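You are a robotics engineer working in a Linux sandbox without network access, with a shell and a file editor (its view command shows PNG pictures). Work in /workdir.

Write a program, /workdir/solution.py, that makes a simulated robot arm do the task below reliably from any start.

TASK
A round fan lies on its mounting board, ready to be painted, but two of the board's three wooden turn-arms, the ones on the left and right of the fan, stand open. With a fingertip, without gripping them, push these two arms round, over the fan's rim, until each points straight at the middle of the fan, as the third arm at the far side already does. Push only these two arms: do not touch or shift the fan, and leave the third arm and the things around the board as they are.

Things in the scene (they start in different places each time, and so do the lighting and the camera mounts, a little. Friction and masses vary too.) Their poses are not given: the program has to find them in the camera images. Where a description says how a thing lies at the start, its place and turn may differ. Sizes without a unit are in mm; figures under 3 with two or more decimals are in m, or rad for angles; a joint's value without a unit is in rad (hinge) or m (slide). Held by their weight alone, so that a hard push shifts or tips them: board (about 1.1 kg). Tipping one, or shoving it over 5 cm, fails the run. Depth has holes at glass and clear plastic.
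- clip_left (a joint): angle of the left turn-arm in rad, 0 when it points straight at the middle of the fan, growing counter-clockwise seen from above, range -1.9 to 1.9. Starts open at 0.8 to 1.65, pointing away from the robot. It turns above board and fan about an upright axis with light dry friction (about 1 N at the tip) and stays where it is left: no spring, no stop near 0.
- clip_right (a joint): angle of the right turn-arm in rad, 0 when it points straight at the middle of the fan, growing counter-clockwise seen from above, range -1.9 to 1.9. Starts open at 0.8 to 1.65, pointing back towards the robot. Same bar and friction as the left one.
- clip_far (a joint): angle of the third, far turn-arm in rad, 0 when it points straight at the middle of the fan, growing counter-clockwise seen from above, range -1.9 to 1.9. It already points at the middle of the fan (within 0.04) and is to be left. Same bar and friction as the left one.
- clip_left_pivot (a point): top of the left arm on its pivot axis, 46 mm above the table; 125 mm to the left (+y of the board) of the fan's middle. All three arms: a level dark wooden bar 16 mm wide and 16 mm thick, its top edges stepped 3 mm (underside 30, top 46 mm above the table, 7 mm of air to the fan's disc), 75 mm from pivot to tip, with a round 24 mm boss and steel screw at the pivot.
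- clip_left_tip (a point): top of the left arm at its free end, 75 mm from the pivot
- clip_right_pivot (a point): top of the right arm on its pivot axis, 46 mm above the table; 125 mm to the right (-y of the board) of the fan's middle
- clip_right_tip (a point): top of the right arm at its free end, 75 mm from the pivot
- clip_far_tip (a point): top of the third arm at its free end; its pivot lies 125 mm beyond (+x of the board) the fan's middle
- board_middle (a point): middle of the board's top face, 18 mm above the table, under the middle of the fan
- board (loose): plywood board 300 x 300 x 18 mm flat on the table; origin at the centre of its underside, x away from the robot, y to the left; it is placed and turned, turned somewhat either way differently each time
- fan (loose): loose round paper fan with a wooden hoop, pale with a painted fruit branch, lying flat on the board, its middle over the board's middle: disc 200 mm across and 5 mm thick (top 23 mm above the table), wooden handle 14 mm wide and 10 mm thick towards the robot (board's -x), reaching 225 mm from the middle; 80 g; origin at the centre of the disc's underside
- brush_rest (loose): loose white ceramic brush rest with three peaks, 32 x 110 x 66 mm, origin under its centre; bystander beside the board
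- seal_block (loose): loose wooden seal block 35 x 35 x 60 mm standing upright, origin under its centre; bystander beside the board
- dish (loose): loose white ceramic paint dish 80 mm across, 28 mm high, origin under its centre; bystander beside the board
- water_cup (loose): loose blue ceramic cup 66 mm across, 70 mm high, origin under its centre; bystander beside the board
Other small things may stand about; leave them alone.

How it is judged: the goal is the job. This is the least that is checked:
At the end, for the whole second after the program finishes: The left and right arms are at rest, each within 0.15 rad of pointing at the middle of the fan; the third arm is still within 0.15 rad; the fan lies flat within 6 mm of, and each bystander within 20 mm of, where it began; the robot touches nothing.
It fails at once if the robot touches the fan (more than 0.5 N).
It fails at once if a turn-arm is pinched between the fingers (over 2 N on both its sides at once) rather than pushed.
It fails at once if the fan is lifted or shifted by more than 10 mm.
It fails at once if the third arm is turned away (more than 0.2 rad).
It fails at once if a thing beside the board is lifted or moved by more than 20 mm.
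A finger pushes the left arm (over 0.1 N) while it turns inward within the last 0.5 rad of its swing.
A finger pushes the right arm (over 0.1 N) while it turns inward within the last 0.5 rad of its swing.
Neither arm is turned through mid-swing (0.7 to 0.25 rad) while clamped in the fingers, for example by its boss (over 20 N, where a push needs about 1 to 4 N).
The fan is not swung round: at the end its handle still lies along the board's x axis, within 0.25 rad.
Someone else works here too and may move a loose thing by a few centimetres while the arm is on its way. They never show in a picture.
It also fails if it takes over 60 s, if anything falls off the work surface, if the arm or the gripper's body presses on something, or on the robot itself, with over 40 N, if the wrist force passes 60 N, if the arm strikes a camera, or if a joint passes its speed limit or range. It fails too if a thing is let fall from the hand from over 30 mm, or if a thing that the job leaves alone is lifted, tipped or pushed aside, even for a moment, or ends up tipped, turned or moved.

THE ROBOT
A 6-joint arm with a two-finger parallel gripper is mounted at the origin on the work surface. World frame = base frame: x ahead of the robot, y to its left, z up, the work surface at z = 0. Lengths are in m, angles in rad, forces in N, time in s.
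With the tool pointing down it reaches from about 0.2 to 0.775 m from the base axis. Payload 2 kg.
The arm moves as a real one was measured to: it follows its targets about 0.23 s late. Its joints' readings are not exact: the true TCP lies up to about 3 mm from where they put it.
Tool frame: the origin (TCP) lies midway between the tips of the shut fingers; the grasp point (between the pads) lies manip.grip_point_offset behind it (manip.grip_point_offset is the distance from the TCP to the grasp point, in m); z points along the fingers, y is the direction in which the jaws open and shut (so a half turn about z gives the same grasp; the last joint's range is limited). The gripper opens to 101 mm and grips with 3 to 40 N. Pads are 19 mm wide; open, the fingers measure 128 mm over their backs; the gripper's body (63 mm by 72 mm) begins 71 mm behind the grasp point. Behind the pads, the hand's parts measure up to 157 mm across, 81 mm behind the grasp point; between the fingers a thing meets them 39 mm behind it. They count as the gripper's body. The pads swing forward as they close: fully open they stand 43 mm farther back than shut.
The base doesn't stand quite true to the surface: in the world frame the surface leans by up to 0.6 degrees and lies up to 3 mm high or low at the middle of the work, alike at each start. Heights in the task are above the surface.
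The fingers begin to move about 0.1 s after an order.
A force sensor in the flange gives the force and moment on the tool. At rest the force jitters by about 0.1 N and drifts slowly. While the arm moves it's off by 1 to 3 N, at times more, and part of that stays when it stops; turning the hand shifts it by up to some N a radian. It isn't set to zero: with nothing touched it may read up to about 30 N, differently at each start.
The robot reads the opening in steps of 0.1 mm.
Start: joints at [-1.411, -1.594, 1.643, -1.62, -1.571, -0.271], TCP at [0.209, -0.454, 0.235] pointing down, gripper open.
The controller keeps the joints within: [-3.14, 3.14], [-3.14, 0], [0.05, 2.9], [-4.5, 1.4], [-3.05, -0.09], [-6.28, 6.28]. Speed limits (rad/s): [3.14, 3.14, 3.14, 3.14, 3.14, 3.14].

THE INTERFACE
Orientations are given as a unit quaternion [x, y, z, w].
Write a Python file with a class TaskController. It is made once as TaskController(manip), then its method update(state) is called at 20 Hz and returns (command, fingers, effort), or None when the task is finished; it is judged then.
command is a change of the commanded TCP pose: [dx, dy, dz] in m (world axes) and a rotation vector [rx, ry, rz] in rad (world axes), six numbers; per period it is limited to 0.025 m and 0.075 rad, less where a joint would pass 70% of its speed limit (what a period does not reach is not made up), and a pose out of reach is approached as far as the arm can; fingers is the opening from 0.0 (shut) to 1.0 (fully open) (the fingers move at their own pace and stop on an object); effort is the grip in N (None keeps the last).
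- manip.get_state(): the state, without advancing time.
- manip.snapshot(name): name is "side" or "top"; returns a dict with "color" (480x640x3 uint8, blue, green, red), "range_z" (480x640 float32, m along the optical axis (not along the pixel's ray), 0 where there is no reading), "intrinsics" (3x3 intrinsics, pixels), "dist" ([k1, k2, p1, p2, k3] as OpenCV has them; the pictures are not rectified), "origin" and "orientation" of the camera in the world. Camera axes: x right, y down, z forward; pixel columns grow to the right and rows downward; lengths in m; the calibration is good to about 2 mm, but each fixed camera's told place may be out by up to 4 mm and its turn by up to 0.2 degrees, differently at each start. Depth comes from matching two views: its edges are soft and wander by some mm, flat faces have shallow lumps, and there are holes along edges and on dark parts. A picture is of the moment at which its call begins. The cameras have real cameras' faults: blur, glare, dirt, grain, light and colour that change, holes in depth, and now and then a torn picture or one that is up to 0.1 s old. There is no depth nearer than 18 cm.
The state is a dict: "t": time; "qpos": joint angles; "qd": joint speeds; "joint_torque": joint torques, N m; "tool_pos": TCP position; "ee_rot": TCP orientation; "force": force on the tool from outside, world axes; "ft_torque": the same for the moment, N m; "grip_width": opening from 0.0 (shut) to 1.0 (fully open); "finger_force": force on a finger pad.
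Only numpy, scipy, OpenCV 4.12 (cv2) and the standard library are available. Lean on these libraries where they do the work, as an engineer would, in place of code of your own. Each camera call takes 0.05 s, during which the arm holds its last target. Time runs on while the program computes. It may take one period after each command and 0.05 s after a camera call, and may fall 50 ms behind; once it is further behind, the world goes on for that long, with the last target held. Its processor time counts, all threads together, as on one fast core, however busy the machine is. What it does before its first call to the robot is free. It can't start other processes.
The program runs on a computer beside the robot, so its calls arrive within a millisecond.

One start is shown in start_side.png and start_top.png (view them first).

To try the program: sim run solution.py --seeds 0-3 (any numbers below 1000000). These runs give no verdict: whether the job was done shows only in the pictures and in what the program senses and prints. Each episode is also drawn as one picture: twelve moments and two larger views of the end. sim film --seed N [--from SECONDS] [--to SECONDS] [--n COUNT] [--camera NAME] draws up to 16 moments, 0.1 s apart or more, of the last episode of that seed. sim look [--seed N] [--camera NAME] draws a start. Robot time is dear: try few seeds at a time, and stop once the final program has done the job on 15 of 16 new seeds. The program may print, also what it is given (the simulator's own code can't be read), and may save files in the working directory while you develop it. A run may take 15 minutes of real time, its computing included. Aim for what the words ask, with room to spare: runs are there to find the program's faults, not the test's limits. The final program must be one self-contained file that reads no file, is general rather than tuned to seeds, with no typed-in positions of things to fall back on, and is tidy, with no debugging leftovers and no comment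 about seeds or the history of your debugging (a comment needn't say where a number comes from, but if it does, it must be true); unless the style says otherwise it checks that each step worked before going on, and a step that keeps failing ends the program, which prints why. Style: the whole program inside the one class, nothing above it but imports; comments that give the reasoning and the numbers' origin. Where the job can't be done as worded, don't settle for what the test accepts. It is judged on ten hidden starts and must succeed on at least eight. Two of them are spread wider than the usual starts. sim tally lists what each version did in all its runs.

View /workdir/start_side.png

View /workdir/start_top.png

```bash
cd /workdir; ls -la; sim --help; sim run --help; sim look --help; sim film --help; nproc; python3 -c "import cv2,scipy,numpy;print(cv2.__version__,scipy.__version__,numpy.__version__)"
```

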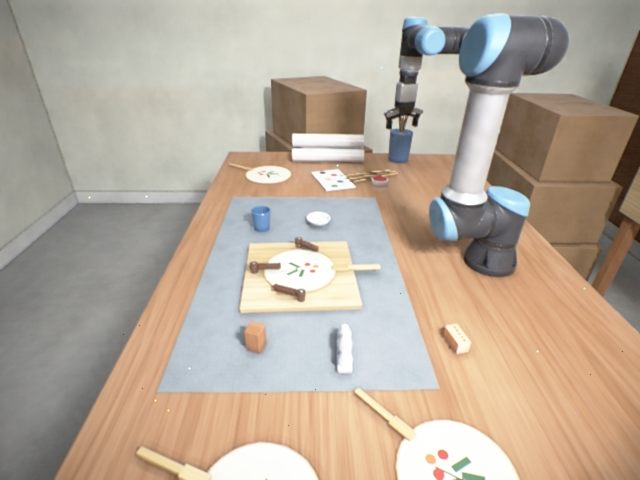

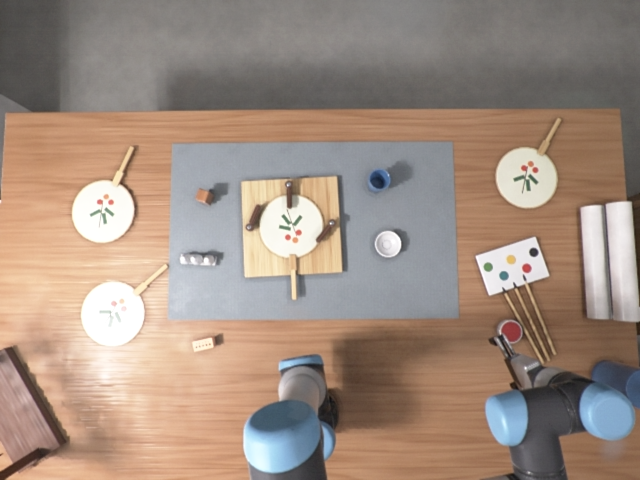

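```text
total 676
drwxr-xr-x  3 agent agent   4096 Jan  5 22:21 .
drwxr-xr-x 23 root  root    4096 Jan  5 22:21 ..
drwxr-xr-x  2 agent agent   4096 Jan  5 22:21 pics
-rw-r--r--  1 agent agent 325661 Jan  1  1970 start_side.png
-rw-r--r--  1 agent agent 351061 Jan  1  1970 start_top.png
usage: sim [-h] {run,look,film,tally} ...

positional arguments:
  {run,look,film,tally}

options:
  -h, --help            show this help message and exit
usage: sim run [-h] [--seeds SEEDS] [--film] program

positional arguments:
  program

options:
  -h, --help     show this help message and exit
  --seeds SEEDS
  --film
usage: sim look [-h] [--seed SEED] [--camera CAMERA]

options:
  -h, --help       show this help message and exit
  --seed SEED
  --camera CAMERA
usage: sim film [-h] [--seed SEED] [--from START] [--to STOP] [--n N]
                [--camera CAMERA]

options:
  -h, --help       show this help message and exit
  --seed SEED
  --from START
  --to STOP
  --n N
  --camera CAMERA
4
4.12.0 1.16.1 2.3.5
```

```bash
cd /workdir; mkdir -p data; cat > grab.py <<'E'
import numpy as np, pickle, time
class TaskController:
    def __init__(s, manip):
        s.m=manip
    def update(s, st):
        d={'st':st,'top':[s.m.snapshot('top') for _ in range(8)],'side':[s.m.snapshot('side') for _ in range(8)]}
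        print(st, s.m.grip_point_offset, [a for a in dir(s.m) if a[0]!='_'])
        for c in('top','side'): print({k:v for k,v in d[c][0].items() if k not in('color','range_z')})
        n='data/g_%d.pkl'%(abs(d['top'][0]['origin'][0])*1e7)
        print(n)
        pickle.dump(d,open(n,'wb'))
        return None
E
sim run grab.py --seeds 0-5; ls data pics
```

```text
seed 0: ran (2.1 s)
  peaks (forces smoothed over 0.04 s; joint_speed as a share of its limit): {'wrist_N': 0.03, 'joint_speed': 0.0}
  printed:
    {'t': 0.0, 'qpos': array([-1.411308, -1.5939  ,  1.643412, -1.6203  , -1.5708  , -0.27132 ]), 'qd': array([ 0.00095346, -0.00098717, -0.00222533, -0.00150722, -0.00253024,
            0.00022082]), 'joint_torque': array([ 7.90283885e-02, -2.11859062e+01, -2.25114513e+01, -2.44071228e+00,
            9.91574325e-03,  1.55320742e-02]), 'tool_pos': array([ 0.20879818, -0.4543045 ,  0.23498797]), 'ee_rot': array([ 8.41904213e-01, -5.39626997e-01, -4.14405996e-06, -1.87982825e-06]), 'force': array([  5.15907807,   9.90298531, -16.58668569]), 'ft_torque': array([ 0.31203791, -0.01669381,  0.0879262 ]), 'finger_force': 0.0, 'grip_width': 1.0000595238095238} 0.015 ['MotionError', 'get_state', 'grip_point_offset', 'snapshot']
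    {'intrinsics': array([[390.11,   0.  , 318.37],
           [  0.  , 389.63, 241.48],
           [  0.  ,   0.  ,   1.  ]]), 'dist': array([-5.351e-02,  6.217e-02,  3.000e-05,  8.800e-04, -2.040e-02]), 'origin': array([ 0.42955659, -0.04892001,  1.19553713]), 'orientation': array([-0.7044027 ,  0.70867412, -0.0273112 ,  0.02918779])}
    {'intrinsics': array([[390.7 ,   0.  , 324.14],
           [  0.  , 390.15, 242.49],
           [  0.  ,   0.  ,   1.  ]]), 'dist': array([-0.05513,  0.06234, -0.00062,  0.00087, -0.02063]), 'origin': array([0.54446304, 0.9335471 , 0.65288013]), 'orientation': array([-0.00290281,  0.87155014, -0.49014586, -0.01220512])}
    data/g_4295565.pkl
seed 1: ran (2.1 s)
  peaks (forces smoothed over 0.04 s; joint_speed as a share of its limit): {'wrist_N': 0.03, 'joint_speed': 0.0}
  printed:
    {'t': 0.0, 'qpos': array([-1.411296, -1.5939  ,  1.6434  , -1.620312, -1.5708  , -0.271296]), 'qd': array([-0.00076205,  0.00022215, -0.00185944, -0.00057799,  0.0022435 ,
            0.0023854 ]), 'joint_torque': array([  0.08748634, -21.23705136, -22.49214734,  -2.43492002,
             0.0530156 ,   0.03625175]), 'tool_pos': array([ 0.20880494, -0.45431013,  0.23499507]), 'ee_rot': array([ 8.41900975e-01, -5.39632049e-01,  3.85387270e-06,  7.06633666e-06]), 'force': array([ 1.47119246, -9.44990453, -4.27734673]), 'ft_torque': array([0.02928375, 0.00674845, 0.00710589]), 'finger_force': 0.0, 'grip_width': 1.0000595238095238} 0.015 ['MotionError', 'get_state', 'grip_point_offset', 'snapshot']
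    {'intrinsics': array([[390.11,   0.  , 318.37],
           [  0.  , 389.63, 241.48],
           [  0.  ,   0.  ,   1.  ]]), 'dist': array([-5.351e-02,  6.217e-02,  3.000e-05,  8.800e-04, -2.040e-02]), 'origin': array([ 0.41381915, -0.0395418 ,  1.21901005]), 'orientation': array([-0.69904004,  0.71371313, -0.02971861,  0.03276274])}
    {'intrinsics': array([[390.7 ,   0.  , 324.14],
           [  0.  , 390.15, 242.49],
           [  0.  ,   0.  ,   1.  ]]), 'dist': array([-0.05513,  0.06234, -0.00062,  0.00087, -0.02063]), 'origin': array([0.54373585, 0.94834386, 0.66821637]), 'orientation': array([ 0.01703519,  0.8735241 , -0.4864755 , -0.00265247])}
    data/g_4138191.pkl
seed 2: ran (2.1 s)
  peaks (forces smoothed over 0.04 s; joint_speed as a share of its limit): {'wrist_N': 0.03, 'joint_speed': 0.0}
  printed:
    {'t': 0.0, 'qpos': array([-1.411284, -1.5939  ,  1.643412, -1.6203  , -1.570812, -0.271284]), 'qd': array([-0.00107141, -0.00132672,  0.00183654,  0.00042033,  0.00104145,
           -0.00160331]), 'joint_torque': array([ 7.91685033e-02, -2.12714317e+01, -2.25129755e+01, -2.44148981e+00,
            1.34548195e-02, -2.81644039e-02]), 'tool_pos': array([ 0.20880514, -0.45430013,  0.23498797]), 'ee_rot': array([ 8.41900975e-01, -5.39632049e-01, -8.61711353e-06,  2.11933300e-06]), 'force': array([ -0.38584503,  -3.59352025, -14.23666702]), 'ft_torque': array([ 0.0977771 , -0.20932749,  0.05134359]), 'finger_force': 0.0, 'grip_width': 1.0000595238095238} 0.015 ['MotionError', 'get_state', 'grip_point_offset', 'snapshot']
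    {'intrinsics': array([[390.11,   0.  , 318.37],
           [  0.  , 389.63, 241.48],
           [  0.  ,   0.  ,   1.  ]]), 'dist': array([-5.351e-02,  6.217e-02,  3.000e-05,  8.800e-04, -2.040e-02]), 'origin': array([ 0.42336922, -0.02213484,  1.22366956]), 'orientation': array([ 0.71122765, -0.70165513,  0.03674325, -0.02202808])}
    {'intrinsics': array([[390.7 ,   0.  , 324.14],
           [  0.  , 390.15, 242.49],
           [  0.  ,   0.  ,   1.  ]]), 'dist': array([-0.05513,  0.06234, -0.00062,  0.00087, -0.02063]), 'origin': array([0.54040849, 0.95007364, 0.6900996 ]), 'orientation': array([-0.00319592,  0.87570651, -0.48279843, -0.00579365])}
    data/g_4233692.pkl
seed 3: ran (2.1 s)
  peaks (forces smoothed over 0.04 s; joint_speed as a share of its limit): {'wrist_N': 0.03, 'joint_speed': 0.0}
  printed:
    {'t': 0.0, 'qpos': array([-1.411296, -1.5939  ,  1.6434  , -1.6203  , -1.570788, -0.271296]), 'qd': array([-0.00147996,  0.00102433,  0.00053047,  0.00091415, -0.00095181,
           -0.00102073]), 'joint_torque': array([ 4.65242404e-02, -2.13291942e+01, -2.25217624e+01, -2.39773222e+00,
            3.18599455e-02, -5.66244016e-03]), 'tool_pos': array([ 0.20880826, -0.45430554,  0.23499387]), 'ee_rot': array([ 8.41900975e-01, -5.39632049e-01,  4.32793461e-06, -1.40569175e-06]), 'force': array([ 4.67703063e+00, -3.51809991e-03,  4.66635982e-01]), 'ft_torque': array([-0.01002641, -0.0598134 ,  0.04220667]), 'finger_force': 0.0, 'grip_width': 1.0000595238095238} 0.015 ['MotionError', 'get_state', 'grip_point_offset', 'snapshot']
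    {'intrinsics': array([[390.11,   0.  , 318.37],
           [  0.  , 389.63, 241.48],
           [  0.  ,   0.  ,   1.  ]]), 'dist': array([-5.351e-02,  6.217e-02,  3.000e-05,  8.800e-04, -2.040e-02]), 'origin': array([ 0.43767539, -0.03825303,  1.22258407]), 'orientation': array([ 0.71483501, -0.6987124 ,  0.01379248, -0.02493309])}
    {'intrinsics': array([[390.7 ,   0.  , 324.14],
           [  0.  , 390.15, 242.49],
           [  0.  ,   0.  ,   1.  ]]), 'dist': array([-0.05513,  0.06234, -0.00062,  0.00087, -0.02063]), 'origin': array([0.52405326, 0.95548478, 0.65290602]), 'orientation': array([-6.03548397e-04,  8.65398906e-01, -5.01005349e-01, -8.83229405e-03])}
    data/g_4376753.pkl
seed 4: ran (2.1 s)
  peaks (forces smoothed over 0.04 s; joint_speed as a share of its limit): {'wrist_N': 0.03, 'joint_speed': 0.0}
  printed:
    {'t': 0.0, 'qpos': array([-1.411296, -1.5939  ,  1.6434  , -1.620288, -1.5708  , -0.271296]), 'qd': array([-0.0005582 ,  0.00037228, -0.00044665, -0.00158208, -0.00160673,
            0.00081093]), 'joint_torque': array([ 7.23665117e-02, -2.13016939e+01, -2.25219371e+01, -2.42602268e+00,
           -2.14261066e-02, -2.14125289e-02]), 'tool_pos': array([ 0.20880367, -0.45430223,  0.23499267]), 'ee_rot': array([ 8.41900975e-01, -5.39632049e-01, -4.14409380e-06, -1.87975366e-06]), 'force': array([-11.6574133 ,  -0.98890952,  -3.51819869]), 'ft_torque': array([-0.05011373,  0.31767384,  0.08954016]), 'finger_force': 0.0, 'grip_width': 1.0000595238095238} 0.015 ['MotionError', 'get_state', 'grip_point_offset', 'snapshot']
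    {'intrinsics': array([[390.11,   0.  , 318.37],
           [  0.  , 389.63, 241.48],
           [  0.  ,   0.  ,   1.  ]]), 'dist': array([-5.351e-02,  6.217e-02,  3.000e-05,  8.800e-04, -2.040e-02]), 'origin': array([ 0.41597212, -0.05158859,  1.22087527]), 'orientation': array([ 0.71100616, -0.70151774,  0.02530056, -0.0412672 ])}
    {'intrinsics': array([[390.7 ,   0.  , 324.14],
           [  0.  , 390.15, 242.49],
           [  0.  ,   0.  ,   1.  ]]), 'dist': array([-0.05513,  0.06234, -0.00062,  0.00087, -0.02063]), 'origin': array([0.55923452, 0.92069051, 0.68222268]), 'orientation': array([ 0.02061357,  0.87500372, -0.48328473, -0.01947933])}
    data/g_4159721.pkl
seed 5: ran (2.1 s)
  peaks (forces smoothed over 0.04 s; joint_speed as a share of its limit): {'wrist_N': 0.03, 'joint_speed': 0.0}
  printed:
    {'t': 0.0, 'qpos': array([-1.411296, -1.5939  ,  1.6434  , -1.620312, -1.570788, -0.271308]), 'qd': array([ 0.00038703,  0.00240299, -0.00095047, -0.00268892,  0.00030285,
            0.00018181]), 'joint_torque': array([ 7.62244764e-02, -2.13731784e+01, -2.25610031e+01, -2.40804583e+00,
           -3.18943278e-02,  1.80891785e-02]), 'tool_pos': array([ 0.20880889, -0.45430949,  0.23499507]), 'ee_rot': array([ 8.41904213e-01, -5.39626997e-01,  8.32689945e-06,  3.06740337e-06]), 'force': array([  2.2608169 , -11.64595882,  -2.2790613 ]), 'ft_torque': array([-0.80175681, -0.0934667 , -0.32603497]), 'finger_force': 0.0, 'grip_width': 1.0000595238095238} 0.015 ['MotionError', 'get_state', 'grip_point_offset', 'snapshot']
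    {'intrinsics': array([[390.11,   0.  , 318.37],
           [  0.  , 389.63, 241.48],
           [  0.  ,   0.  ,   1.  ]]), 'dist': array([-5.351e-02,  6.217e-02,  3.000e-05,  8.800e-04, -2.040e-02]), 'origin': array([ 0.4244719 , -0.02759317,  1.20903095]), 'orientation': array([-0.70156883,  0.71161513, -0.0306066 ,  0.02164057])}
    {'intrinsics': array([[390.7 ,   0.  , 324.14],
           [  0.  , 390.15, 242.49],
           [  0.  ,   0.  ,   1.  ]]), 'dist': array([-0.05513,  0.06234, -0.00062,  0.00087, -0.02063]), 'origin': array([0.52718639, 0.94597186, 0.67121003]), 'orientation': array([ 1.38392386e-02,  8.69887016e-01, -4.93056139e-01,  8.35714323e-04])}
    data/g_4244719.pkl
6 run
data:
g_4138191.pkl
g_4159721.pkl
g_4233692.pkl
g_4244719.pkl
g_4295565.pkl
g_4376753.pkl

pics:
```

```bash
cd /workdir; i=0; for n in 4295565 4138191 4233692 4376753 4159721 4244719; do mv data/g_$n.pkl data/s$i.pkl; i=$((i+1)); done
cat > v1.py <<'E'
import numpy as np,cv2,pickle
from scipy.spatial.transform import Rotation as R
def proj(s,P):
    Rm=R.from_quat(s['orientation']).as_matrix()
    pc=(P.reshape(-1,3)-s['origin'])@Rm
    x,y=pc[:,0]/pc[:,2],pc[:,1]/pc[:,2]
    k1,k2,p1,p2,k3=s['dist'];r=x*x+y*y;f=1+r*(k1+r*(k2+r*k3))
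    K=s['intrinsics']
    return np.stack([K[0,0]*(x*f+2*p1*x*y+p2*(r+2*x*x))+K[0,2],K[1,1]*(y*f+p1*(r+2*y*y)+2*p2*x*y)+K[1,2]],-1).reshape(P.shape[:-1]+(2,)).astype('f4')
def cloud(s):
    u,v=np.meshgrid(np.arange(640),np.arange(480))
    n=cv2.undistortPoints(np.stack([u,v],-1).reshape(-1,1,2).astype('f4'),s['intrinsics'],s['dist']).reshape(480,640,2)
    d=np.dstack([n,np.ones((480,640))])*s['range_z'][...,None]
    P=d@R.from_quat(s['orientation']).as_matrix().T+s['origin']
    P[s['range_z']==0]=np.nan
    return P
if __name__=='__main__':
  for g in range(2):
    rows=[]
    for i in range(3*g,3*g+3):
        d=pickle.load(open(f'data/s{i}.pkl','rb'))
        X,Y=np.meshgrid(np.linspace(.8,.3,450),np.linspace(.25,-.25,450),indexing='ij')
        P=np.dstack([X,Y,X*0+.046])
        r=[]
        for c in('top','side'):
            s=d[c][0];m=proj(s,P)
            r.append(cv2.remap(s['color'],m,None,cv2.INTER_CUBIC))
            z=cloud(s)[...,2]
            im=cv2.applyColorMap(np.clip((np.nan_to_num(z)+.01)/.07*255,0,255).astype('u1'),cv2.COLORMAP_JET);im[np.isnan(z)]=0
            r.append(cv2.remap(im,m,None,cv2.INTER_NEAREST))
        rows.append(np.hstack(r))
    cv2.imwrite(f'a{g}.png',np.vstack(rows))
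E
python3 v1.py
```

View /workdir/a0.png

View /workdir/a1.png

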